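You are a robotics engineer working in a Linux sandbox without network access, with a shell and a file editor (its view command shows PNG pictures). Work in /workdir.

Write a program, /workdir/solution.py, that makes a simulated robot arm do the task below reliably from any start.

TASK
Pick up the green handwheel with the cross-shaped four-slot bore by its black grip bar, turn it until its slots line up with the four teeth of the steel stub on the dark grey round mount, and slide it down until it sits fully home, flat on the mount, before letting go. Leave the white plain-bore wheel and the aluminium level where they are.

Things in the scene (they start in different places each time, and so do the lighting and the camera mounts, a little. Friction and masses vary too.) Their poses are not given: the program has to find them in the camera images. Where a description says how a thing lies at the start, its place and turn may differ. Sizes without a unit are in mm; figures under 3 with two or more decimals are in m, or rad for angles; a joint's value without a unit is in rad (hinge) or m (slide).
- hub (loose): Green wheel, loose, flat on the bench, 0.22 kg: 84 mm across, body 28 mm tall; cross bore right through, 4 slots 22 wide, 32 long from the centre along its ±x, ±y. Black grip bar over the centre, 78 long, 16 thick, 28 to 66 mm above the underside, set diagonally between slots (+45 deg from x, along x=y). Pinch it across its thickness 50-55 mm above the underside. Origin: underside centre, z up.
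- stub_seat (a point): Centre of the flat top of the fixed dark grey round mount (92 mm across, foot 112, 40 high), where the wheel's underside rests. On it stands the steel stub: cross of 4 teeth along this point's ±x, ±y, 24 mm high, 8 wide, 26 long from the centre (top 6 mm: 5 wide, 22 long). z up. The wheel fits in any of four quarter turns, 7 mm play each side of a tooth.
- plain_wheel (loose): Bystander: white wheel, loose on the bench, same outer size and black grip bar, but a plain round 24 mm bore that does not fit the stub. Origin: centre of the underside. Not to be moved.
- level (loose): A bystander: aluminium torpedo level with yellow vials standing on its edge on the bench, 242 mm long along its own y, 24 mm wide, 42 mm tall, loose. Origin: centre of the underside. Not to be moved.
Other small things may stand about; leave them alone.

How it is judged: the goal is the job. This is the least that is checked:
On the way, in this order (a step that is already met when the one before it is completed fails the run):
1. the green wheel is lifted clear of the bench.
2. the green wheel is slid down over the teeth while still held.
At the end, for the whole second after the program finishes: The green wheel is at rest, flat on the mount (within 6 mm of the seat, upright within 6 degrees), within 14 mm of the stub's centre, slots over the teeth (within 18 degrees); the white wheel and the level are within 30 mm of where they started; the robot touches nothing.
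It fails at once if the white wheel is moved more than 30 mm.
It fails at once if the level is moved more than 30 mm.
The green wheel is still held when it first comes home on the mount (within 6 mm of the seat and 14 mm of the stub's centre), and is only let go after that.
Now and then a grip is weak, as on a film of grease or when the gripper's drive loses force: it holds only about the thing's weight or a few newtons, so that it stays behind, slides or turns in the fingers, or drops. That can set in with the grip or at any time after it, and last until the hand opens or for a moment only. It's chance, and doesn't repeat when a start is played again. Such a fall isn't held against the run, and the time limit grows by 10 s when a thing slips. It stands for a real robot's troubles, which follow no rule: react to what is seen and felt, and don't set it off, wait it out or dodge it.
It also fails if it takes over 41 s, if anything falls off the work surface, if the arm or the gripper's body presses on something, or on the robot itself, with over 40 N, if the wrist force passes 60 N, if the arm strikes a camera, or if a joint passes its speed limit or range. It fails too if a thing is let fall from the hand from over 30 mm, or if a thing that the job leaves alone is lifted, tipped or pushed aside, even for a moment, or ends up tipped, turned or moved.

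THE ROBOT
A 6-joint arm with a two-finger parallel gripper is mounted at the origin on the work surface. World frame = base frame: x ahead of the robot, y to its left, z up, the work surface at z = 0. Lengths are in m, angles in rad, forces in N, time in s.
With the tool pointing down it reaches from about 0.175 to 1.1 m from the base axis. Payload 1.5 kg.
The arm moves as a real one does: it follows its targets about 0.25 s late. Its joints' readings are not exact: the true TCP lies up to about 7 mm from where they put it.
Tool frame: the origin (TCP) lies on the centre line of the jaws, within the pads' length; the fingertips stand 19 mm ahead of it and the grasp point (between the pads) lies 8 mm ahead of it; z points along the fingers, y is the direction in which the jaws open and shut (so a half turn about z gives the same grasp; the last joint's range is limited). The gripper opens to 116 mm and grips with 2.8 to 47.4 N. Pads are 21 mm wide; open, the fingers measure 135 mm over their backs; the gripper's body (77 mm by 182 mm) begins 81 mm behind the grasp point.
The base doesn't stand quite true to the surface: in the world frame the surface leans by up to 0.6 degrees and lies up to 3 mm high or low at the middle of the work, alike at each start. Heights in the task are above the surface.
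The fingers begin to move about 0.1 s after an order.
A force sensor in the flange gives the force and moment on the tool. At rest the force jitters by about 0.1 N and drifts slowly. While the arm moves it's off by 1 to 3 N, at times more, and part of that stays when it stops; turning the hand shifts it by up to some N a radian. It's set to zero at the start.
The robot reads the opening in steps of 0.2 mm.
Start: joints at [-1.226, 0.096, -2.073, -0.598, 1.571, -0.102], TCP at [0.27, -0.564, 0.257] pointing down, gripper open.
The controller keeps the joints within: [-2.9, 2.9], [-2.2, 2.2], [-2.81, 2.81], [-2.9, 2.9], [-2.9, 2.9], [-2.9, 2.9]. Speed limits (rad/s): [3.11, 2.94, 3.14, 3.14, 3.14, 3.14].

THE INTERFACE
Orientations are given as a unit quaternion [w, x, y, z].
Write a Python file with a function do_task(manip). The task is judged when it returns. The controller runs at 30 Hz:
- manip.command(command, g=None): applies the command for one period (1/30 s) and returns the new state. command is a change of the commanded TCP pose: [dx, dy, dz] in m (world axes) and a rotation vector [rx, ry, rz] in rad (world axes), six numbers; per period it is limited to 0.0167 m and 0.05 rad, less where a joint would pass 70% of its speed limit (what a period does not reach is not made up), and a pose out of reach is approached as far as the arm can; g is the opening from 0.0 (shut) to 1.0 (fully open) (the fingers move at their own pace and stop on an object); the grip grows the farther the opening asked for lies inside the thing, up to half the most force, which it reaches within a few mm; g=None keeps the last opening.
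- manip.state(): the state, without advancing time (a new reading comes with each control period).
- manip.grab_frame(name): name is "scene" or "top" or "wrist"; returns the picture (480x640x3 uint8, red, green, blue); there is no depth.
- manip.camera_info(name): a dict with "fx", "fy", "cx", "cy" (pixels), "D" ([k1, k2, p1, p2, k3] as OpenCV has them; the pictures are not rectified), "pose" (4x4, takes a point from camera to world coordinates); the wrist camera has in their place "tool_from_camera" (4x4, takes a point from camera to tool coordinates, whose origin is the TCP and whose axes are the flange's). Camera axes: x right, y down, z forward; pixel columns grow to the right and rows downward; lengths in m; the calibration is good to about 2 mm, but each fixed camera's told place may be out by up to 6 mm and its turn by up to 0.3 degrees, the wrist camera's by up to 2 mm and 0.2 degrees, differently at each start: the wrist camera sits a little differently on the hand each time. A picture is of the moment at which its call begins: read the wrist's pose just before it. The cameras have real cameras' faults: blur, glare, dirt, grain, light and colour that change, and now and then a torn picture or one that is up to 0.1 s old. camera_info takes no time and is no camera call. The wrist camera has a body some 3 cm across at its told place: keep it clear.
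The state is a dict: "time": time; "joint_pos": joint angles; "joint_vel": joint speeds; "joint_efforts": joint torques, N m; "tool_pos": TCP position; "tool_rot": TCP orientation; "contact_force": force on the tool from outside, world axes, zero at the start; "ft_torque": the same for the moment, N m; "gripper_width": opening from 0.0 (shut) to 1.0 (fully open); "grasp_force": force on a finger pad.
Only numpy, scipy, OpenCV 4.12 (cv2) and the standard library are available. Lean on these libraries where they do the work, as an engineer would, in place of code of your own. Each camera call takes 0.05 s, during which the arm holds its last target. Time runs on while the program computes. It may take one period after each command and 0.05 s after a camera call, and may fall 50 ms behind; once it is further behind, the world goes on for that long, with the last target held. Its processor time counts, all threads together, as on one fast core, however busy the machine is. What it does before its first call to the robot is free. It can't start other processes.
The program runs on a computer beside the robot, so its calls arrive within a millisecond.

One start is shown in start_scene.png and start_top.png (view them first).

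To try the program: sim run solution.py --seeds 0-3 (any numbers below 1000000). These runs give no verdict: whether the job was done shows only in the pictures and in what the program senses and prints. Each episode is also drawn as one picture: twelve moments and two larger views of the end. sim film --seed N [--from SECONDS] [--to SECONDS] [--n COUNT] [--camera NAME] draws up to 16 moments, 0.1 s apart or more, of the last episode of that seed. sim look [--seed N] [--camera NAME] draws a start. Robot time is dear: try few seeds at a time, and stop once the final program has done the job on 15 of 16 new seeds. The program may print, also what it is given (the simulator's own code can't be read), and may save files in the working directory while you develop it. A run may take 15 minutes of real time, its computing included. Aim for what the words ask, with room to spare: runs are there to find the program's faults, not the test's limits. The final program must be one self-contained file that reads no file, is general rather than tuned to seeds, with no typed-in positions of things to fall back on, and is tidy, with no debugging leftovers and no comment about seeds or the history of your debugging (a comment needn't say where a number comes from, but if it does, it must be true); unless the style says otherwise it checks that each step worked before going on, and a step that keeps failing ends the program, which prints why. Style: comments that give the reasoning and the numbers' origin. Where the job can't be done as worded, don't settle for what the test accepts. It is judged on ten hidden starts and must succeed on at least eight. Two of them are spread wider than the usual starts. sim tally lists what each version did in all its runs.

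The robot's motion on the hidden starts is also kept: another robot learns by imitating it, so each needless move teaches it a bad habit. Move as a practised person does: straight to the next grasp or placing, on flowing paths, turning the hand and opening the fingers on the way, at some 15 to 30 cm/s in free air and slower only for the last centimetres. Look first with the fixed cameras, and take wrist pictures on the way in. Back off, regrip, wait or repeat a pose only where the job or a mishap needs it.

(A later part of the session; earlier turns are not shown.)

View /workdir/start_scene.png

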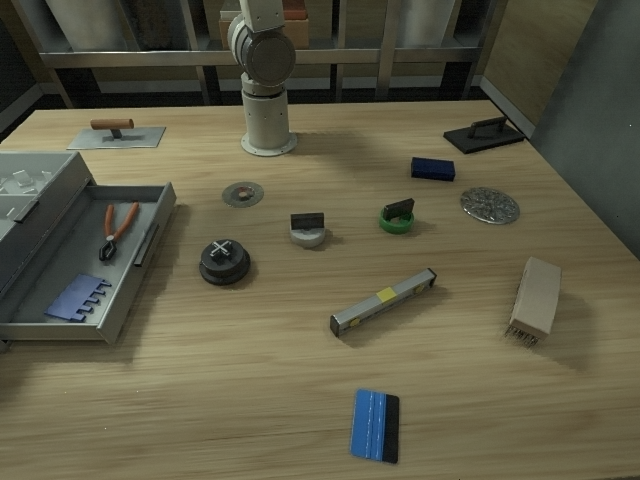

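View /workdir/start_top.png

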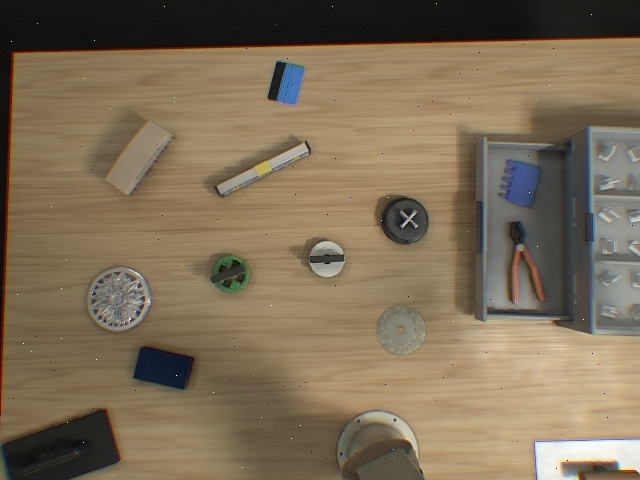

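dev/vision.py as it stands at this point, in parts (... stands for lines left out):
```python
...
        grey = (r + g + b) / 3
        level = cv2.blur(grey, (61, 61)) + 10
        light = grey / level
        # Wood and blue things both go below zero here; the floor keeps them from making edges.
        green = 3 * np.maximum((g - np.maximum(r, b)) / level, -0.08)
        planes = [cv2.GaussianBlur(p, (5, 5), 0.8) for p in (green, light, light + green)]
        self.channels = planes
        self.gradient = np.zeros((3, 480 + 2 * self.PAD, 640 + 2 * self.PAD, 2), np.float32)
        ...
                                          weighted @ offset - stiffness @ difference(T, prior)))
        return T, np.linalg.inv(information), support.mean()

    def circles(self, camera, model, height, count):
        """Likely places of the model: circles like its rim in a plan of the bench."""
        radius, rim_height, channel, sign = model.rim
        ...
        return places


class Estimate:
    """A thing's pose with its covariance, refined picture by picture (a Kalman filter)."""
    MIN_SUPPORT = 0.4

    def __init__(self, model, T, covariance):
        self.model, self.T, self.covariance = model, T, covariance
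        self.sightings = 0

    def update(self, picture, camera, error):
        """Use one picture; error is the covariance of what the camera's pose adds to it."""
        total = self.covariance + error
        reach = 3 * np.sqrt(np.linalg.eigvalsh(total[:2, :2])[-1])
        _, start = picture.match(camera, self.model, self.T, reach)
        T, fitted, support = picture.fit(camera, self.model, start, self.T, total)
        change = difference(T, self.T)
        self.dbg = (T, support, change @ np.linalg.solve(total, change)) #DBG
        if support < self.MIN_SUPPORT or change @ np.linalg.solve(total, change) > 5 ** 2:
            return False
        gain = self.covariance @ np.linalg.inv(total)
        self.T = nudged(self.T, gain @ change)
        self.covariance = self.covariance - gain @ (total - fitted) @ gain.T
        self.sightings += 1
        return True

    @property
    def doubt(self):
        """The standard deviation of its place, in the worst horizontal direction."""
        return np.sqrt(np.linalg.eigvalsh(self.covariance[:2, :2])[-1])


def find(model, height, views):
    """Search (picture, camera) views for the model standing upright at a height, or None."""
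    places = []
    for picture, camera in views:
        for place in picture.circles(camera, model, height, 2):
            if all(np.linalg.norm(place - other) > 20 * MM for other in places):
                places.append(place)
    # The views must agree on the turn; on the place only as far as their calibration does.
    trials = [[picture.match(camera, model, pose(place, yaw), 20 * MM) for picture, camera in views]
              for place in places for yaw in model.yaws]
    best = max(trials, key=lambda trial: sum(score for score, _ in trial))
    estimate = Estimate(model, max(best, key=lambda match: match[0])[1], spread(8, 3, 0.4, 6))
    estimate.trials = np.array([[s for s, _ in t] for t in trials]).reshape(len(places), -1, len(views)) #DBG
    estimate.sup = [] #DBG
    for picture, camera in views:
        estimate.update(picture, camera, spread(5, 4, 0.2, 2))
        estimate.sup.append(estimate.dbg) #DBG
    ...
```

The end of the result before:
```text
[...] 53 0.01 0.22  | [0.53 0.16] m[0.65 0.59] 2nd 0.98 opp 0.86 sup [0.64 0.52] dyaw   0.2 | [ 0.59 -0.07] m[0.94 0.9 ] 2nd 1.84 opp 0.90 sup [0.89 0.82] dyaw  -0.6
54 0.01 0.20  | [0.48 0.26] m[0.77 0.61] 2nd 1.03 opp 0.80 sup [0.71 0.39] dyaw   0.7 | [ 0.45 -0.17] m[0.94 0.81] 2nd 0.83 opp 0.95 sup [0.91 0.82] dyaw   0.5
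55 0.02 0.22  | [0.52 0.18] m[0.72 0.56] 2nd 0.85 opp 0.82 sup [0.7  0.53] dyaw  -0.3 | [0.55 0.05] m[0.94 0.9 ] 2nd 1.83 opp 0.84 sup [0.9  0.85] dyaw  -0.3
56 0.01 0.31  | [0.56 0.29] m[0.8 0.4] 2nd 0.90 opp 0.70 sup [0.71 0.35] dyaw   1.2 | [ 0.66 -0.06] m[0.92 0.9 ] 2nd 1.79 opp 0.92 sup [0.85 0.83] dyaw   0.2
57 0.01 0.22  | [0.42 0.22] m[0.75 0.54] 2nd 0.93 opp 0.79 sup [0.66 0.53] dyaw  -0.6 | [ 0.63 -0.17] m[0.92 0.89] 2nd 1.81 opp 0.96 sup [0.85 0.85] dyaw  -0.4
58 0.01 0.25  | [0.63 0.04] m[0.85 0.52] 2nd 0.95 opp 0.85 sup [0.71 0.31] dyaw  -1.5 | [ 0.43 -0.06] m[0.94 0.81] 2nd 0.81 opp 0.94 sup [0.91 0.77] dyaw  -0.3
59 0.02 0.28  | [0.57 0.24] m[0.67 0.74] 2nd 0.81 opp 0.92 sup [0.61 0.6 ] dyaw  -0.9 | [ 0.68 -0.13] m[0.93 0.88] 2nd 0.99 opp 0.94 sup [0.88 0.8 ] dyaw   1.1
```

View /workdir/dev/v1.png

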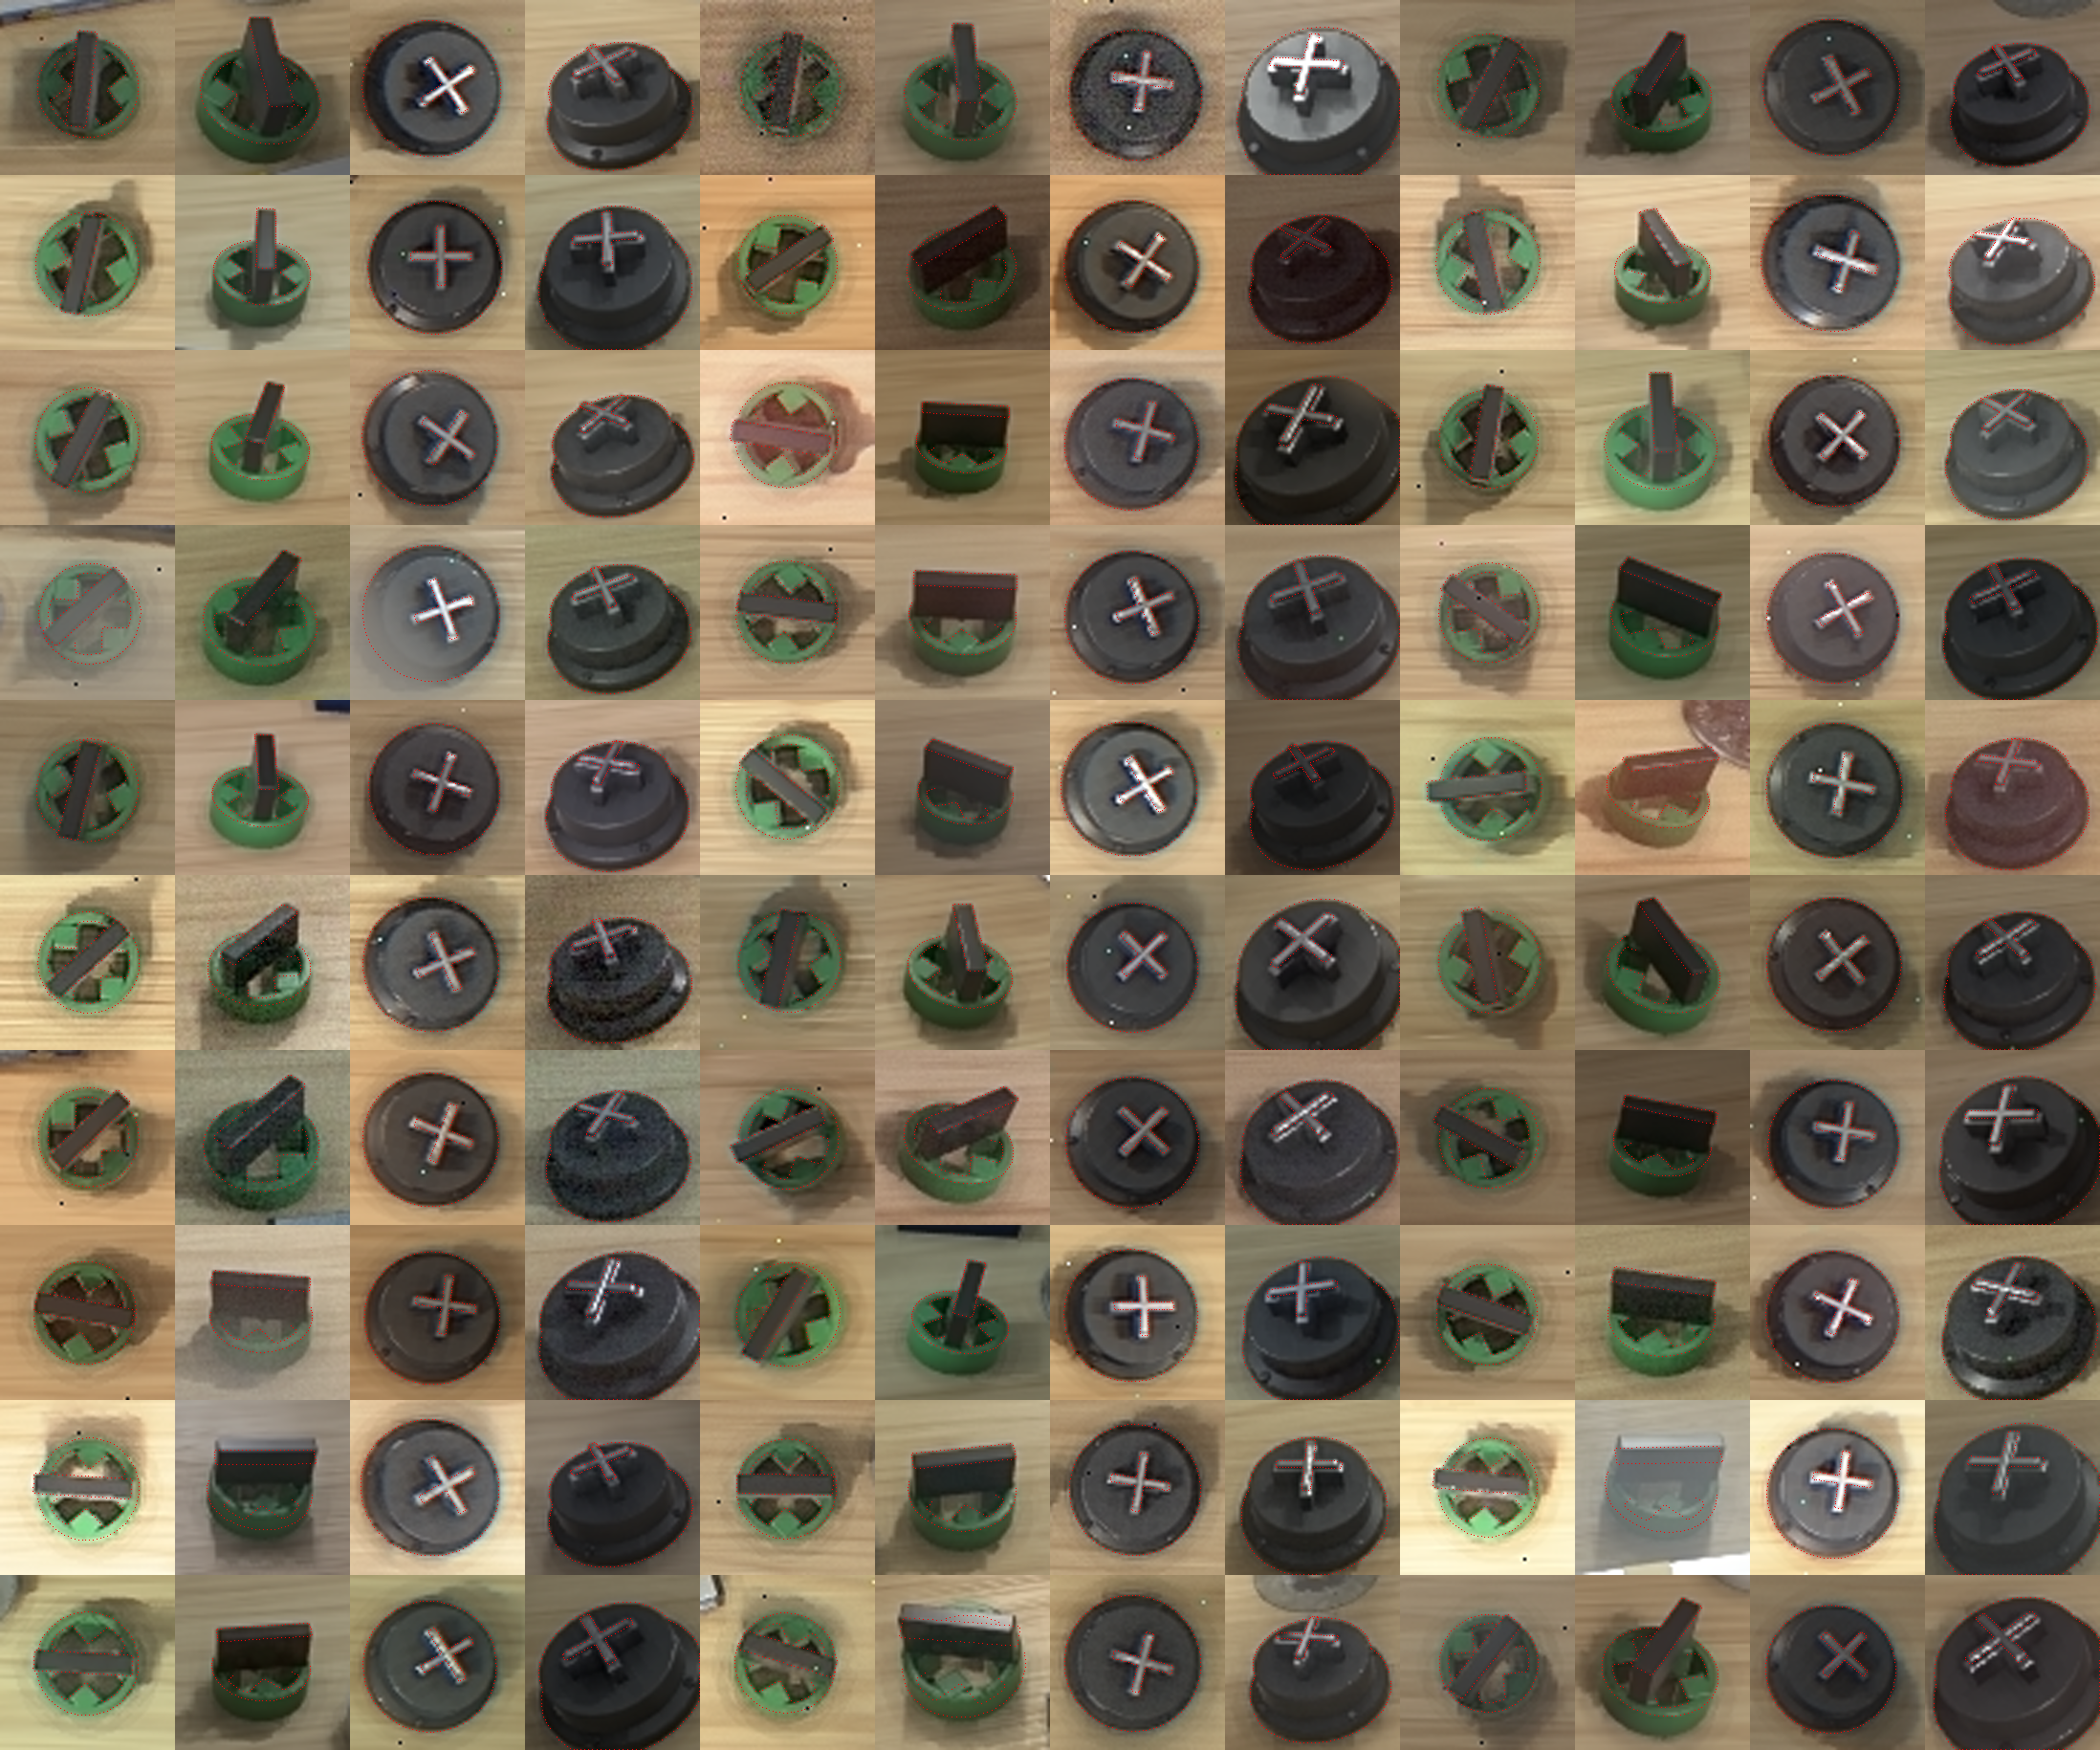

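```bash
cd /workdir; python3 - <<'E'
s=open('dev/vision.py').read()
s=s.replace('''        # Wood and blue things both go below zero here; the floor keeps them from making edges.
        green = 3 * np.maximum((g - np.maximum(r, b)) / level, -0.08)
''','''        # Wood and blue things both go below zero here; a floor keeps them from making edges.
        # It sinks with the surroundings, for glare can tint a whole patch red.
        green = (g - np.maximum(r, b)) / level
        green = 3 * np.maximum(green, np.minimum(cv2.blur(green, (61, 61)), -0.08))
''')
s=s[:s.index('class Estimate:')]
s=s.replace('''    def circles(''','''    def best_fit(self, camera, model, guesses, reach, covariance):
        """Fit the model from the three most promising guesses; return the best supported fit."""
        matches = sorted((self.match(camera, model, T, reach) for T in guesses), key=lambda m: -m[0])
        fits = [self.fit(camera, model, T, T, covariance) for _, T in matches[:3]]
        return max(fits, key=lambda fit: fit[2])

    def circles(''')
s+='''class Estimate:
    """A thing's pose with its covariance, refined picture by picture (a Kalman filter)."""
    # In the fixed cameras' pictures true fits had a support of 0.3 to 0.9 (0.5 or more in the
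    # better camera), and fits to the wrong thing stayed below 0.4.
    MIN_SUPPORT = 0.42

    def __init__(self, model, T, covariance):
        self.model, self.T, self.covariance = model, T, covariance
        self.support = 0.0

    def update(self, picture, camera, error):
        """Use one picture, if it fits; error is the covariance that the camera's pose adds."""
        total = self.covariance + error
        reach = 3 * np.sqrt(np.linalg.eigvalsh(total[:2, :2])[-1])
        _, start = picture.match(camera, self.model, self.T, reach)
        T, fitted, self.support = picture.fit(camera, self.model, start, self.T, total)
        change = difference(T, self.T)
        if self.support < self.MIN_SUPPORT or change @ np.linalg.solve(total, change) > 6 ** 2:
            return False
        gain = self.covariance @ np.linalg.inv(total)
        self.T = nudged(self.T, gain @ change)
        self.covariance = self.covariance - gain @ (total - fitted) @ gain.T
        return True

    @property
    def doubt(self):
        """The standard deviation of its place, in the worst horizontal direction."""
        return np.sqrt(np.linalg.eigvalsh(self.covariance[:2, :2])[-1])


def search(model, height, views):
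    """Search (picture, camera) views for the model upright at a height: score and best pose."""
    places = []
    for picture, camera in views:
        for place in picture.circles(camera, model, height, 2):
            if all(np.linalg.norm(place - other) > 20 * MM for other in places):
                places.append(place)
    # The views must agree on the turn; on the place only as far as their calibration does.
    trials = [[picture.match(camera, model, pose(place, yaw), 20 * MM) for picture, camera in views]
              for place in places for yaw in model.yaws]
    best = max(trials, key=lambda trial: sum(score for score, _ in trial))
    return sum(score for score, _ in best), max(best, key=lambda match: match[0])[1]


'''
open('dev/vision.py','w').write(s)
E
cat > dev/task.py <<'E'
# ---------------------------------------------------------------- motion
# The hand frame is the tool frame turned half about x, so that its z points up like the
# wheel's. The hand's coordinates are (x, y, z, tilt about x, tilt about y, yaw).

PERIOD = 1 / 30
HAND_FROM_TOOL = np.diag([1.0, -1, -1, 1])
UP = np.array([0, 0, 1.0, 0, 0, 0])
CRUISE, TURN_RATE = 0.26, 0.8  # m/s and rad/s; together they keep the joints below 70 % speed


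def coordinates(T, near_yaw):
    """The coordinates of a pose, with the yaw taken within a half turn of near_yaw."""
    axis = np.array([-T[1, 2], T[0, 2]])
    tilt = axis * np.arctan2(np.linalg.norm(axis), T[2, 2]) / max(np.linalg.norm(axis), 1e-9)
    upright = nudged(T, np.r_[0, 0, 0, -tilt, 0])
    turn = np.arctan2(upright[1, 0], upright[0, 0]) - near_yaw
    return np.r_[T[:3, 3], tilt, near_yaw + (turn + np.pi) % (2 * np.pi) - np.pi]


class Stroke:
    """One movement of the hand: speed up smoothly, run at a steady speed, slow down."""

    def __init__(self, change, speed, ramp):
        self.change, self.ramp = change, ramp
        self.run = max(np.linalg.norm(change[:3]) / speed,
                       np.linalg.norm(change[3:]) / TURN_RATE, ramp)
        self.duration = self.run + ramp
        self.start = None

    def rest(self, clock):
        """The part of the change that is still to come."""
        def ramped(t):  # the integral of a speed that rises from 0 to 1 as a half cosine
            rise = np.clip(t, 0, self.ramp)
            return (rise - self.ramp / np.pi * np.sin(np.pi * rise / self.ramp)) / 2 + max(t - self.ramp, 0)
        t = clock - self.start
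        return self.change * (1 - (ramped(t) - ramped(t - self.run)) / self.run)


class Arm:
    """Moves the hand by a sum of strokes: overlapping ones round the corners of the path,
    and a correction from the camera is one more small stroke on top."""

    def __init__(self, manip):
        self.manip = manip
        self.state = manip.state()
        self.hand = self.read_hand()
        self.velocity = np.zeros(6)
        self.sent = self.hand
        self.goal = coordinates(self.hand, 0.0)
        self.strokes, self.opening = [], FULL_OPENING
        self.clock = self.backlog = 0.0

    def read_hand(self):
        T = np.eye(4)
        T[:3, :3] = Rotation.from_quat(self.state["tool_rot"], scalar_first=True).as_matrix()
        T[:3, 3] = self.state["tool_pos"]
        return T @ HAND_FROM_TOOL

    @property
    def time(self):
        return self.state["time"]

    @property
    def width(self):
        return self.state["gripper_width"] * FULL_OPENING

    @property
    def error(self):
        """What the hand, which follows its targets late, has still to do to reach the goal."""
        return self.goal - coordinates(self.hand, self.goal[5])

    @property
    def time_left(self):
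        return max([s.start + s.duration - self.clock for s in self.strokes], default=0.0)

    def add(self, stroke, delay=0.0):
        stroke.start = self.clock + max(delay, 0.0)
        self.strokes.append(stroke)
        self.goal = self.goal + stroke.change
        return stroke

    def steer(self, goal):
        """Blend a change of goal into the motion under way, unless it is too small to matter."""
        change = goal - self.goal
        if np.linalg.norm(change[:3]) > 0.5 * MM or np.linalg.norm(change[3:]) > 0.5 * DEG:
            self.add(Stroke(change, 0.1, 0.15))

    def brake(self):
        """Drop the plan; the arm's lag carries it on smoothly to the last target."""
        self.strokes, self.goal = [], coordinates(self.sent, self.goal[5])

    def halt(self):
        """Stop at this height: the target, which ran ahead, is taken back to the hand."""
        self.brake()
        self.goal[2] = self.hand[2, 3]

    def step(self):
        """Run one control period."""
        # Time lost to pictures is made up gently, so that the pace stays even.
        catch_up = min(self.backlog, 0.3 * PERIOD)
        self.backlog -= catch_up
        self.clock += PERIOD + catch_up
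        self.strokes = [s for s in self.strokes if s.start + s.duration > self.clock]
        target = self.goal - sum(s.rest(self.clock) for s in self.strokes)
        change = difference(pose(target[:3], target[5], target[3:5]), self.sent)
        # Keep within the controller's limits per period, so that self.sent stays its target.
        change /= max(1, np.linalg.norm(change[:3]) / 0.016, np.linalg.norm(change[3:]) / 0.048)
        self.sent = nudged(self.sent, change)
        before, then = self.hand, self.time
        self.state = self.manip.command(change, self.opening / FULL_OPENING)
        self.hand = self.read_hand()
        elapsed = max(self.time - then, PERIOD)
        self.velocity = difference(self.hand, before) / elapsed
        self.backlog = min(self.backlog + elapsed - PERIOD, 0.1) if self.strokes else 0.0

    def run_until(self, done, timeout):
        """Step until done() holds; False if it has not within timeout after the strokes end."""
        deadline = self.time + timeout
        while not done():
            if self.strokes:
                deadline = self.time + timeout
            if self.time > deadline:
                return False
            self.step()
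        return True


# ---------------------------------------------------------------- the job

GRIP_HEIGHT = 52.5 * MM  # the middle of the 50-55 mm asked for
HAND_ON_WHEEL = pose((0, 0, GRIP_HEIGHT + GRASP_POINT))
OPENING = 50 * MM  # 17 mm clear of the bar each side, and the fingers stay over the wheel
HOVER = 45 * MM  # above the grasp; the fingertips are then 20 mm above either wheel's bar
CARRY_HEIGHT = 95 * MM  # of the wheel's underside: 29 mm over the white wheel, 31 over the stub
WRIST_RANGE = 2.5  # how far the last joint is planned to turn, of its 2.9
TOUCH = 5.0  # N; above the 1 to 3 N that the force sensor is off in motion
HOME = 5 * MM  # nearer the seat than this is home; stuck on the teeth is 18 or 24 mm up
ATTEMPTS = 4


class Failure(Exception):
    """A step cannot be done; the program ends."""


class Mishap(Exception):
    """The wheel is not in the hand, or not where it should be; it has to be found and taken again."""


class Job:
    def __init__(self, manip):
        self.manip, self.arm = manip, Arm(manip)
        self.wrist_info = manip.camera_info("wrist")
        self.hand_from_camera = HAND_FROM_TOOL @ self.wrist_info["tool_from_camera"]
        self.wheel = self.mount = None  # estimates in the world
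        self.held = None  # estimate of the wheel in the hand frame, while it is gripped
        self.last_look = -1.0

    # ---- seeing

    def fixed_views(self):
        views = []
        for name in ("top", "scene"):
            info = self.manip.camera_info(name)
            views.append((Picture(self.manip.grab_frame(name), info), Camera(info, info["pose"])))
        return views

    def wrist_camera(self, hand, past_wheel=False):
        """The wrist camera for a hand pose; past_wheel: the held wheel blocks its view too."""
        eye, half = self.hand_from_camera[:3, 3], self.arm.width / 2

        def hidden(points):
            points = to_local(hand, points)
            covered = np.zeros(len(points), bool)
            # Each finger as two boxes, a slim tip and a thicker root, sized from the pictures.
            for x, thick, z in ((12 * MM, 13 * MM, -FINGERTIP - MM), (16 * MM, 20 * MM, 15 * MM)):
                for y in (half - MM, -half - thick + MM):
                    covered |= behind_box(eye, points, (-x, y, z), (x, y + thick, 0.1))
            if past_wheel:
                covered |= WHEEL.hides(to_local(self.held.T, eye), to_local(self.held.T, points))
            return covered
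        return Camera(self.wrist_info, hand @ self.hand_from_camera, hidden)

    def wrist_picture(self):
        self.last_look = self.arm.time
        return Picture(self.manip.grab_frame("wrist"), self.wrist_info)

    def wrist_error(self, thing):
        """The covariance that the hand's pose and motion add to a wrist sighting of a thing."""
        velocity = self.arm.velocity.copy()
        velocity[:3] += np.cross(velocity[3:], thing.T[:3, 3] - self.arm.hand[:3, 3])
        lag = 0.04 * velocity  # the odd picture is up to 0.1 s old, and all are blurred
        return spread(1, 1.5, 0.3, 0.5) + np.outer(lag, lag)

    def look(self, things, interval=0.25):
        """Take a wrist picture, if one is due and would show something, and refine from it."""
        if self.arm.time - self.last_look < interval:
            return False
        camera = self.wrist_camera(self.arm.hand, past_wheel=self.held is not None)
        things = [t for t in things if camera.edges(t.model, t.T)[4] > (0.2 if self.held else 0.5)]
        if not things and not self.held:
            return False
        picture = self.wrist_picture()
        if self.held:
            self.watch_held(picture)
        for thing in things:
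            # The arm's error changes as it moves, so older sightings must fade.
            thing.covariance = thing.covariance + spread(0.4, 0.3, 0, 0.1)
            thing.update(picture, camera, self.wrist_error(thing))
        return True

    def watch_held(self, picture):
        """Follow the wheel in the fingers. The pads leave it free to slide along x and z and
        to swing about y only, and it does so only when the grip is weak."""
        camera = self.wrist_camera(np.eye(4))
        freedom = np.diag(np.square([MM, 0.05 * MM, MM, 0.02 * DEG, DEG, 0.05 * DEG]))
        self.held.covariance = self.held.covariance + 0.7 ** 2 * freedom
        usual = self.held.support
        if self.held.update(picture, camera, spread(0.3, 0.5, 0.1, 0.2)) and self.held.support > 0.8 * usual:
            return
        pivot = pose((0, self.held.T[1, 3], -GRASP_POINT))
        guesses = [nudged(pivot, (0, 0, 0, 0, swing, 0)) @ pose((0, 0, -height))
                   for swing in np.arange(-24, 25, 8) * DEG for height in np.arange(44, 78, 8) * MM]
        T, covariance, support = picture.best_fit(camera, WHEEL, guesses, 12 * MM,
                                                  5 ** 2 * freedom + spread(1, 1, 0.5, 1))
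        if support > max(1.15 * self.held.support, Estimate.MIN_SUPPORT):
            self.held.T, self.held.covariance, self.held.support = T, covariance, support

    def survey(self):
        """Find the wheel and the mount with the fixed cameras."""
        for _ in range(ATTEMPTS):
            views = self.fixed_views()
            found = []
            for model, height in ((WHEEL, 0.0), (MOUNT, SEAT_H)):
                thing = Estimate(model, search(model, height, views)[1], spread(10, 3, 0.3, 6))
                # A fixed camera's told pose is out by up to 6 mm, and by 0.3 degrees at 1 m.
                seen = [thing.update(*view, spread(5, 4, 0.2, 2)) for view in views]
                thing.covariance = thing.covariance + spread(4, 4, 0, 0.5)  # the arm's own error
                found.append(thing if any(seen) else None)
            self.wheel, self.mount = found
            if self.wheel and self.mount:
                return
        raise Failure(f"the fixed cameras do not show the {MOUNT.name if self.wheel else WHEEL.name}")

    # ---- planning

    def hand_goal(self, T, symmetry):
        """Hand coordinates for pose T, turned by the multiple of symmetry that takes the least
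        turning from the present goal and keeps the last joint in range."""
        goal = coordinates(T, self.arm.goal[5])
        yaws = goal[5] + symmetry * np.arange(-4, 5)
        yaws = yaws[abs(yaws - np.arctan2(goal[1], goal[0])) < WRIST_RANGE]
        return yaws[np.argmin(abs(yaws - self.arm.goal[5]))] - goal[5]

    def travel(self, goal, delay=0.0):
        """Start for the goal, level at first, sinking (if need be) only on the last stretch."""
        change = goal - self.arm.goal
        across = self.arm.add(Stroke(change * (1 - UP), CRUISE, 0.5), delay)
        upright = Stroke(change * UP, 0.17, 0.4)
        sink_at = delay + across.duration + 0.2 - upright.duration
        self.arm.add(upright, sink_at if change[2] < 0 else 0.0)

    # ---- the steps

    def pick(self):
        """Fly to the wheel, looking on the way in, and close the fingers on its bar."""
        arm = self.arm
        turn = self.hand_goal(self.wheel.T, np.pi)

        def above(height):
            return coordinates(self.wheel.T @ pose((0, 0, height), turn) @ HAND_ON_WHEEL, arm.goal[5])

        def ready():
            if self.look([self.wheel, self.mount]):
                arm.steer(above(HOVER))
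            return (arm.time_left < 0.45 and self.wheel.doubt < 2 * MM
                    and np.linalg.norm(arm.error[:2]) < 12 * MM and abs(arm.error[5]) < 6 * DEG)

        arm.opening = OPENING
        self.travel(above(HOVER))
        if not arm.run_until(ready, 1.5):
            raise Mishap("the wrist camera does not show the wheel where it was expected")

        rest_force = arm.state["contact_force"][2]

        def arrived():
            if arm.state["contact_force"][2] - rest_force > 2 * TOUCH:
                arm.halt()
                raise Mishap("the fingers came down on something")
            if arm.error[2] < -15 * MM and self.look([self.wheel]):
                arm.steer(above(0))
            return np.linalg.norm(arm.error[:3]) < 4 * MM  # closing takes as long as the rest

        arm.add(Stroke(above(0) - arm.goal, 0.1, 0.3))
        if not arm.run_until(arrived, 1.0):
            raise Mishap("the hand did not reach the bar")
        arm.opening = 0.0
        # Shut right down, the fingers press with 23.7 N; the 2.2 N wheel needs far less than half.
        if not arm.run_until(lambda: arm.state["grasp_force"] > 12 and self.bar_in_fingers(), 1.0):
            raise Mishap("the fingers got no firm grip on the bar")
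        # The jaws have centred and squared the bar, whatever the camera made of it before.
        x, _, z = to_local(arm.hand, self.wheel.T[:3, 3])
        tilt = coordinates(np.linalg.inv(arm.hand) @ self.wheel.T, 0.0)[3:5]
        self.held = Estimate(WHEEL, pose((x, 0, z), 0.0, (0.0, tilt[1])), spread(1.5, 1.5, 0.5, 0.7))

    def bar_in_fingers(self):
        return abs(self.arm.width - 2 * BAR_HALF_THICK) < 4 * MM

    def check_grip(self):
        if not self.bar_in_fingers():
            self.arm.brake()
            raise Mishap("the wheel slipped out of the fingers")

    def place(self):
        """Carry the wheel over the stub, turning it on the way, and slide it home."""
        arm = self.arm
        self.mount.covariance = self.mount.covariance + spread(2, 1.5, 0, 0.5)  # a new arm posture
        slots_on_teeth = np.pi / 4
        turn = slots_on_teeth + self.hand_goal(self.mount.T @ pose((0, 0, 0), slots_on_teeth), np.pi / 2)

        def above(height):
            wheel = self.mount.T @ pose((0, 0, height), turn)
            return coordinates(wheel @ np.linalg.inv(self.held.T), arm.goal[5])

        def aligned():
            self.check_grip()
            if self.look([self.mount]):
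                arm.steer(above(CARRY_HEIGHT - SEAT_H))
            return (self.mount.doubt < 2 * MM and np.linalg.norm(arm.error[:2]) < 8 * MM
                    and np.linalg.norm(arm.error[3:]) < 4 * DEG)

        # Straight up first: when the hand sets off sideways the wheel is over its neighbours.
        goal = above(CARRY_HEIGHT - SEAT_H)
        lift = arm.add(Stroke((goal - arm.goal) * UP, 0.22, 0.3))
        arm.add(Stroke(goal - arm.goal, CRUISE, 0.5), lift.duration - 0.3)
        for _ in range(ATTEMPTS):
            if not arm.run_until(aligned, 1.5):
                # The wheel hides most of the mount now; the 7 mm of play and touch must do.
                print("the mount is not clearly seen; going down by touch")
            if self.slide_down(above):
                return
            print("the wheel stopped short of the seat; lifting it to line up again")
            arm.add(Stroke(above(CARRY_HEIGHT - SEAT_H) - arm.goal, 0.1, 0.25))
            arm.run_until(lambda: abs(arm.error[2]) < 5 * MM, 1.0)
            self.mount.covariance = spread(5, 3, 0.3, 5)
        raise Failure("the wheel does not go down over the teeth")

    def slide_down(self, above):
        """Lower the wheel until it meets something; True if that is the seat."""
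        arm = self.arm
        floor = -6 * MM  # aim past the seat by more than its height can be out
        quick = arm.add(Stroke(above(8 * MM) - arm.goal, 0.07, 0.3))
        arm.add(Stroke(above(floor) - arm.goal, 0.02, 0.3), quick.duration - 0.3)
        forces = []

        def landed():
            self.check_grip()
            forces.append(arm.state["contact_force"][2])
            if forces[-1] - np.median(forces[-20:]) > TOUCH:
                return True
            # No pictures on the last stretch: they would hold up the reaction to the touch.
            if self.wheel_over_seat()[2] > 14 * MM and self.look([self.mount]):
                arm.steer(above(floor))
            return not arm.strokes and abs(arm.error[2]) < 2 * MM  # a weak grip gives way unfelt

        arm.run_until(landed, 1.0)
        arm.halt()
        arm.step()
        self.look([], interval=0.0)
        self.check_grip()
        return self.is_home(self.wheel_over_seat())

    def wheel_over_seat(self):
        wheel = self.arm.hand @ self.held.T if self.held else self.wheel.T
        return coordinates(np.linalg.inv(self.mount.T) @ wheel, 0.0)

    @staticmethod
    def is_home(offset):
        """A wheel this low, flat and central can only have its slots over the teeth."""
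        return (offset[2] < HOME and np.linalg.norm(offset[:2]) < 12 * MM
                and np.linalg.norm(offset[3:5]) < 5 * DEG)

    def let_go(self):
        """Open the fingers and raise them clear of the bar."""
        arm = self.arm
        if self.held:
            self.wheel = Estimate(WHEEL, arm.hand @ self.held.T, spread(3, 3, 2, 3))
        self.held, arm.opening = None, OPENING
        if not arm.run_until(lambda: arm.width > 2 * BAR_HALF_THICK + 6 * MM, 1.5):
            raise Failure("the fingers do not open")

    def withdraw(self):
        """Rise off the wheel, and see on the way that it has stayed home."""
        arm = self.arm
        arm.add(Stroke(60 * MM * UP, 0.17, 0.3))

        def risen():
            if arm.error[2] < 40 * MM:
                self.look([self.wheel])
            return abs(arm.error[2]) < 5 * MM

        arm.run_until(risen, 1.0)
        if not self.is_home(self.wheel_over_seat()):
            raise Mishap("the wheel did not stay flat on the seat")

    def find_again(self):
        """After a mishap the wheel may lie anywhere, even aslant on the mount. Find it roughly
        with all cameras, then measure its whole pose from above."""
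        arm = self.arm
        look_height = 0.18  # of the TCP: the camera then takes in a wheel even on top of the stub
        arm.add(Stroke(max(look_height - arm.goal[2], 0) * UP, 0.2, 0.3))
        for _ in range(ATTEMPTS):
            arm.run_until(lambda: np.linalg.norm(arm.error[:3]) < 4 * MM, 1.0)
            picture, camera = self.wrist_picture(), self.wrist_camera(arm.hand)
            T, covariance, support = self.measure_fallen(picture, camera)
            if support > 0.55:
                if T[2, 2] < np.cos(40 * DEG):
                    raise Failure("the wheel has fallen over; its bar cannot be reached")
                self.wheel = Estimate(WHEEL, T, covariance + spread(3, 3, 1, 2))
                return
            views = self.fixed_views()
            _, T = max((search(WHEEL, height, views) for height in (0.0, SEAT_H)), key=lambda s: s[0])
            yaw = coordinates(T, arm.goal[5])[5] + self.hand_goal(T, np.pi)
            self.travel(np.r_[T[:2, 3], look_height, 0, 0, yaw])
        raise Failure("the wheel cannot be found with its bar upwards")

    @staticmethod
    def measure_fallen(picture, camera):
        """The best fit of the wheel, at any height and tilt, in a wrist picture."""
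        heights = (0.0, SEAT_H / 2, SEAT_H, SEAT_H + TOOTH_H)
        places = [picture.circles(camera, WHEEL, height, 1)[0] for height in heights]
        loose = spread(6, 8, 6, 4)
        upright = picture.best_fit(camera, WHEEL, [pose(p, yaw) for p in places for yaw in WHEEL.yaws],
                                   8 * MM, loose)
        if upright[2] > 0.7:
            return upright
        # Tip it about the centre of its green face, which is what has been seen of it. The
        # bore alone gives the turn only to a quarter.
        yaw = coordinates(upright[0], 0.0)[5]
        tilts = [angle * DEG * np.array([np.cos(a), np.sin(a)])
                 for angle, n in ((10, 6), (20, 12), (30, 16)) for a in np.arange(n) * 2 * np.pi / n]
        guesses = [pose(p + (0, 0, WHEEL_H), yaw + quarter, tilt) @ pose((0, 0, -WHEEL_H))
                   for p in places[1:] for quarter in (0, np.pi / 2) for tilt in tilts]
        return max(upright, picture.best_fit(camera, WHEEL, guesses, 8 * MM, loose), key=lambda f: f[2])

    def run(self):
        self.survey()
        for attempt in range(ATTEMPTS):
            try:
                if attempt:
                    self.let_go()
                    self.find_again()
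                self.pick()
                self.place()
                self.let_go()
                self.withdraw()
                return
            except Mishap as mishap:
                print(f"{self.arm.time:.1f} s: {mishap}")
        raise Failure(f"{ATTEMPTS} attempts all went wrong")


def do_task(manip):
    try:
        Job(manip).run()
        print("done: the green wheel is home on the mount")
    except Failure as failure:
        print(f"stopped: {failure}")
E
cat > dev/tail.py <<'E'


# ======== development wrapper: records, and can inject faults
import pickle, time as _t, os, json
_real=do_task
LOG=dict(steps=[],frames=[],upd=[])
CFG=json.load(open('/workdir/dev/cfg.json'))
class _M:
    def __init__(s,m): s.m=m; s.t0=None; s.n=0
    def state(s): return s.m.state()
    def camera_info(s,n): LOG[n]=s.m.camera_info(n); return LOG[n]
    def grab_frame(s,n):
        im=s.m.grab_frame(n); LOG['frames'].append((n,JOB.arm.state,im)); return im
    def command(s,c,g=None):
        if 'inject' in CFG: g=_inject(s,g)
        st=s.m.command(c,g); LOG['steps'].append((np.array(c),g,st,JOB.arm.sent[:3,3].copy())); return st
def _inject(s,g):
    env=dict(globals(),J=JOB,s=s,g=g); exec(CFG['inject'],env); return env['g']
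_u=Estimate.update
def _upd(self,p,c,e):
    ok=_u(self,p,c,e)
    LOG['upd'].append((len(LOG['frames'])-1,JOB.arm.time,'held' if self is JOB.held else self.model.name,ok,self.support,self.T.copy(),self.doubt,c.edges(self.model,self.T)[1],np.linalg.norm(JOB.arm.velocity[:3])));return ok
Estimate.update=_upd
def _wrap(n):
    f=getattr(Job,n)
    def w(self,*a):
        t=self.arm.time
        try: return f(self,*a)
        finally:
            x=''
            if n in('slide_down','withdraw'): x=f' offset {(self.wheel_over_seat()*[1e3,1e3,1e3,57.3,57.3,57.3]).round(1)}'
            if n in('pick','slide_down') and self.held: x+=f' held {(coordinates(self.held.T,0)*[1e3,1e3,1e3,57.3,57.3,57.3]).round(1)} F {self.arm.state["grasp_force"]:.1f}'
            if n in('find_again','survey'): x=f' wheel {(coordinates(self.wheel.T,0)*[1e3,1e3,1e3,57.3,57.3,57.3]).round(0)} mount {(self.mount.T[:3,3]*1e3).round(0)}'
            print(f'  {n} {t:.2f}-{self.arm.time:.2f}{x}')
    setattr(Job,n,w)
for _n in('survey','pick','slide_down','withdraw','find_again'): _wrap(_n)
_i=Job.__init__
def _init(self,m):
    global JOB; JOB=self; _i(self,m)
Job.__init__=_init
def do_task(manip):
    np.set_printoptions(suppress=True)
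    try: _real(_M(manip))
    finally:
        k=len(os.listdir('/workdir/dev/logs')); pickle.dump(LOG,open(f'/workdir/dev/logs/{k}.pkl','wb')); print('log',k)
E
cat > dev/show.py <<'E'
import pickle,sys,cv2,numpy as np
np.set_printoptions(precision=1,suppress=True,linewidth=200)
L=pickle.load(open(f'/workdir/dev/logs/{sys.argv[1]}.pkl','rb'));mode=sys.argv[2]
t0,t1=(float(sys.argv[3]),float(sys.argv[4])) if len(sys.argv)>3 else (0,99)
if 'u' in mode:
  for f,t,n,ok,sup,T,d,px,v in L['upd']:
    if t0<=t<=t1: print(f'{f:2d} {t:5.2f} {n:11s} {ok:d} sup {sup:.2f} n {len(px):3d} v {v:.2f} p {T[:3,3]*1e3} tilt {T[:2,2]*57.3} yaw {np.arctan2(T[1,0],T[0,0])*57.3:.1f} d {d*1e3:.1f}')
if 's' in mode:
  for c,g,s,sent in L['steps']:
    if t0<=s['time']<=t1: print(f"{s['time']:.2f} p {s['tool_pos']*1e3} lead {(sent-s['tool_pos'])*1e3} F {s['contact_force']} w {s['gripper_width']*116:.1f} g {s['grasp_force']:.1f}")
if 'p' in mode:
  ims=[]
  for i,(n,s,im) in enumerate(L['frames']):
    if n!='wrist' or not t0<=s['time']<=t1: continue
    im=im.copy()
    for u in L['upd']:
      if u[0]==i:
        for p in u[7]: cv2.circle(im,(int(round(p[0])),int(round(p[1]))),1,(255,0,0) if u[3] else (0,0,255),-1)
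    cv2.putText(im,f"{i} t={s['time']:.2f}",(5,25),0,.8,(255,255,0),2);ims.append(im[:420])
  if len(ims)>16: ims=[ims[int(i)] for i in np.linspace(0,len(ims)-1,16)]
  while len(ims)%4: ims.append(ims[0]*0)
  cv2.imwrite('/workdir/dev/v.png',cv2.resize(np.vstack([np.hstack(ims[i:i+4]) for i in range(0,len(ims),4)]),None,fx=.75,fy=.75,interpolation=cv2.INTER_AREA)[:,:,::-1])
E
mkdir -p dev/logs; echo '{}' > dev/cfg.json; cat dev/vision.py dev/task.py > solution.py; cat solution.py dev/tail.py > dev/run.py; sim run dev/run.py --seeds 1; python3 dev/show.py 0 up
```

View /workdir/dev/v.png

```text
seed 1: ran (12.05 s, 0.27 s of it while the program computed)
  peaks (forces smoothed over 0.04 s; joint_speed as a share of its limit): {'wrist_N': 13.36, 'joint_speed': 0.23}
  printed:
      survey 0.00-0.00 wheel [556. 317.   0.   0.  -0. 112.] mount [465. 119.  39.]
      pick 0.00-6.02 held [ -0.5   0.  -62.3  -0.    0.1   0. ] F 23.7
      slide_down 8.02-9.63 offset [  -0.6   -1.6   -1.8   -0.3    0.2 -134.9] held [ -0.7   0.7 -67.8  -0.3   0.4  -0.1] F 23.8
      withdraw 9.88-10.75 offset [  -0.5   -1.4   -1.8    0.3    0.2 -134.8]
    done: the green wheel is home on the mount
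    log 0
seed 1 drawn, picture: /workdir/pics/film_4_1.png
1 run
 1  0.00 green wheel 1 sup 0.70 n 204 v 0.00 p [556.5 317.5   0.4] tilt [-0. -0.] yaw 111.8 d 4.6
 1  0.00 green wheel 0 sup 0.32 n 168 v 0.00 p [556.5 317.5   0.4] tilt [-0. -0.] yaw 111.8 d 4.6
 1  0.00 mount       1 sup 0.90 n 209 v 0.00 p [461.8 121.8  40.6] tilt [-0.1  0. ] yaw 71.5 d 4.5
 1  0.00 mount       1 sup 0.82 n 221 v 0.00 p [464.5 119.1  39.3] tilt [-0.1  0.1] yaw 71.3 d 3.6
 2  3.13 mount       1 sup 0.68 n 112 v 0.26 p [463.8 118.6  36.5] tilt [0.  0.1] yaw 72.7 d 4.7
 3  3.38 mount       1 sup 0.68 n 198 v 0.23 p [463.9 119.4  35.1] tilt [0.1 0. ] yaw 71.8 d 4.2
 4  3.63 mount       1 sup 0.81 n 207 v 0.26 p [463.9 118.9  35.2] tilt [0.2 0.1] yaw 71.6 d 3.7
 5  3.88 mount       1 sup 0.69 n 207 v 0.29 p [462.6 115.6  34.6] tilt [0.2 0.1] yaw 71.4 d 2.9
 6  4.13 green wheel 1 sup 0.79 n 143 v 0.28 p [558.9 309.   -6.9] tilt [ 0.1 -0. ] yaw 110.4 d 4.4
 6  4.13 mount       1 sup 0.57 n 150 v 0.28 p [461.6 113.3  34.4] tilt [0.3 0. ] yaw 71.3 d 2.5
 7  4.38 green wheel 1 sup 0.80 n 194 v 0.19 p [558.4 307.7  -6.6] tilt [ 0.3 -0. ] yaw 110.1 d 2.2
 8  4.63 green wheel 1 sup 0.81 n 189 v 0.08 p [558.4 307.8  -6.7] tilt [ 0.4 -0. ] yaw 109.9 d 1.0
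 9  4.88 green wheel 1 sup 0.84 n 191 v 0.02 p [558.5 307.8  -6.8] tilt [ 0.5 -0. ] yaw 109.9 d 0.8
10  5.13 green wheel 1 sup 0.81 n 185 v 0.07 p [558.5 307.8  -6.8] tilt [ 0.5 -0. ] yaw 109.8 d 0.7
11  6.02 held        1 sup 0.82 n 107 v 0.00 p [ -0.5   0.5 -62.4] tilt [0.2 0.4] yaw -0.1 d 0.4
12  6.27 held        1 sup 0.80 n 109 v 0.00 p [ -0.5   0.5 -62.3] tilt [0.2 0.4] yaw -0.1 d 0.4
13  6.52 held        1 sup 0.77 n 111 v 0.16 p [ -0.4   0.6 -62.3] tilt [0.1 0.4] yaw -0.1 d 0.4
14  6.77 held        1 sup 0.78 n 115 v 0.17 p [ -0.4   0.6 -62.3] tilt [0.1 0.4] yaw -0.0 d 0.4
15  7.02 held        1 sup 0.76 n 115 v 0.16 p [ -0.4   0.6 -62.4] tilt [0.1 0.4] yaw -0.0 d 0.4
15  7.02 mount       1 sup 0.81 n  42 v 0.16 p [461.3 112.9  34.8] tilt [0.3 0. ] yaw 71.3 d 2.9
16  7.27 held        1 sup 0.76 n 115 v 0.24 p [ -0.4   0.6 -62.3] tilt [0.1 0.4] yaw -0.0 d 0.4
16  7.27 mount       1 sup 0.52 n 173 v 0.24 p [460.7 112.7  34. ] tilt [ 0.3 -0.1] yaw 70.9 d 2.8
17  7.52 held        1 sup 0.63 n 116 v 0.25 p [ -0.4   0.6 -64.9] tilt [0.4 0.4] yaw -0.0 d 0.4
17  7.52 mount       1 sup 0.50 n 186 v 0.25 p [461.1 112.3  34.6] tilt [ 0.3 -0. ] yaw 70.8 d 2.7
18  7.77 held        1 sup 0.65 n 117 v 0.16 p [ -0.5   0.6 -66.3] tilt [0.4 0.4] yaw -0.1 d 0.4
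18  7.77 mount       1 sup 0.75 n  86 v 0.16 p [461.3 111.8  35.4] tilt [ 0.3 -0. ] yaw 70.7 d 2.5
19  8.02 held        1 sup 0.74 n 117 v 0.03 p [ -0.8   0.6 -67.2] tilt [0.5 0.4] yaw -0.1 d 0.4
19  8.02 mount       1 sup 0.78 n  72 v 0.03 p [462.2 113.1  35.8] tilt [ 0.3 -0. ] yaw 70.7 d 1.3
20  8.27 held        1 sup 0.76 n 117 v 0.01 p [ -0.9   0.7 -67.7] tilt [0.5 0.4] yaw -0.1 d 0.4
20  8.27 mount       1 sup 0.79 n  71 v 0.01 p [462.5 113.3  36. ] tilt [ 0.3 -0. ] yaw 70.5 d 0.8
21  8.52 held        1 sup 0.76 n 117 v 0.05 p [ -1.    0.7 -67.9] tilt [0.6 0.4] yaw -0.1 d 0.4
21  8.52 mount       1 sup 0.81 n  71 v 0.05 p [462.6 113.3  36.3] tilt [ 0.4 -0.1] yaw 70.4 d 0.7
22  8.77 held        1 sup 0.75 n 117 v 0.07 p [ -0.9   0.7 -67.9] tilt [0.5 0.3] yaw -0.1 d 0.4
22  8.77 mount       1 sup 0.85 n  75 v 0.07 p [462.6 113.3  36.5] tilt [ 0.3 -0.1] yaw 70.3 d 0.6
23  9.02 held        1 sup 0.71 n 117 v 0.05 p [ -0.8   0.7 -67.8] tilt [0.4 0.3] yaw -0.1 d 0.4
23  9.02 mount       1 sup 0.80 n  78 v 0.05 p [462.6 113.3  36.9] tilt [ 0.3 -0.1] yaw 70.2 d 0.6
24  9.63 held        1 sup 0.72 n 117 v 0.01 p [ -0.7   0.7 -67.8] tilt [0.4 0.3] yaw -0.1 d 0.4
25 10.42 green wheel 1 sup 0.68 n 182 v 0.13 p [463.8 112.4  35. ] tilt [ 0.6 -0.1] yaw -64.7 d 1.0
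26 10.67 green wheel 1 sup 0.69 n 193 v 0.07 p [463.8 112.4  35.1] tilt [ 0.7 -0.1] yaw -64.6 d 0.8
```

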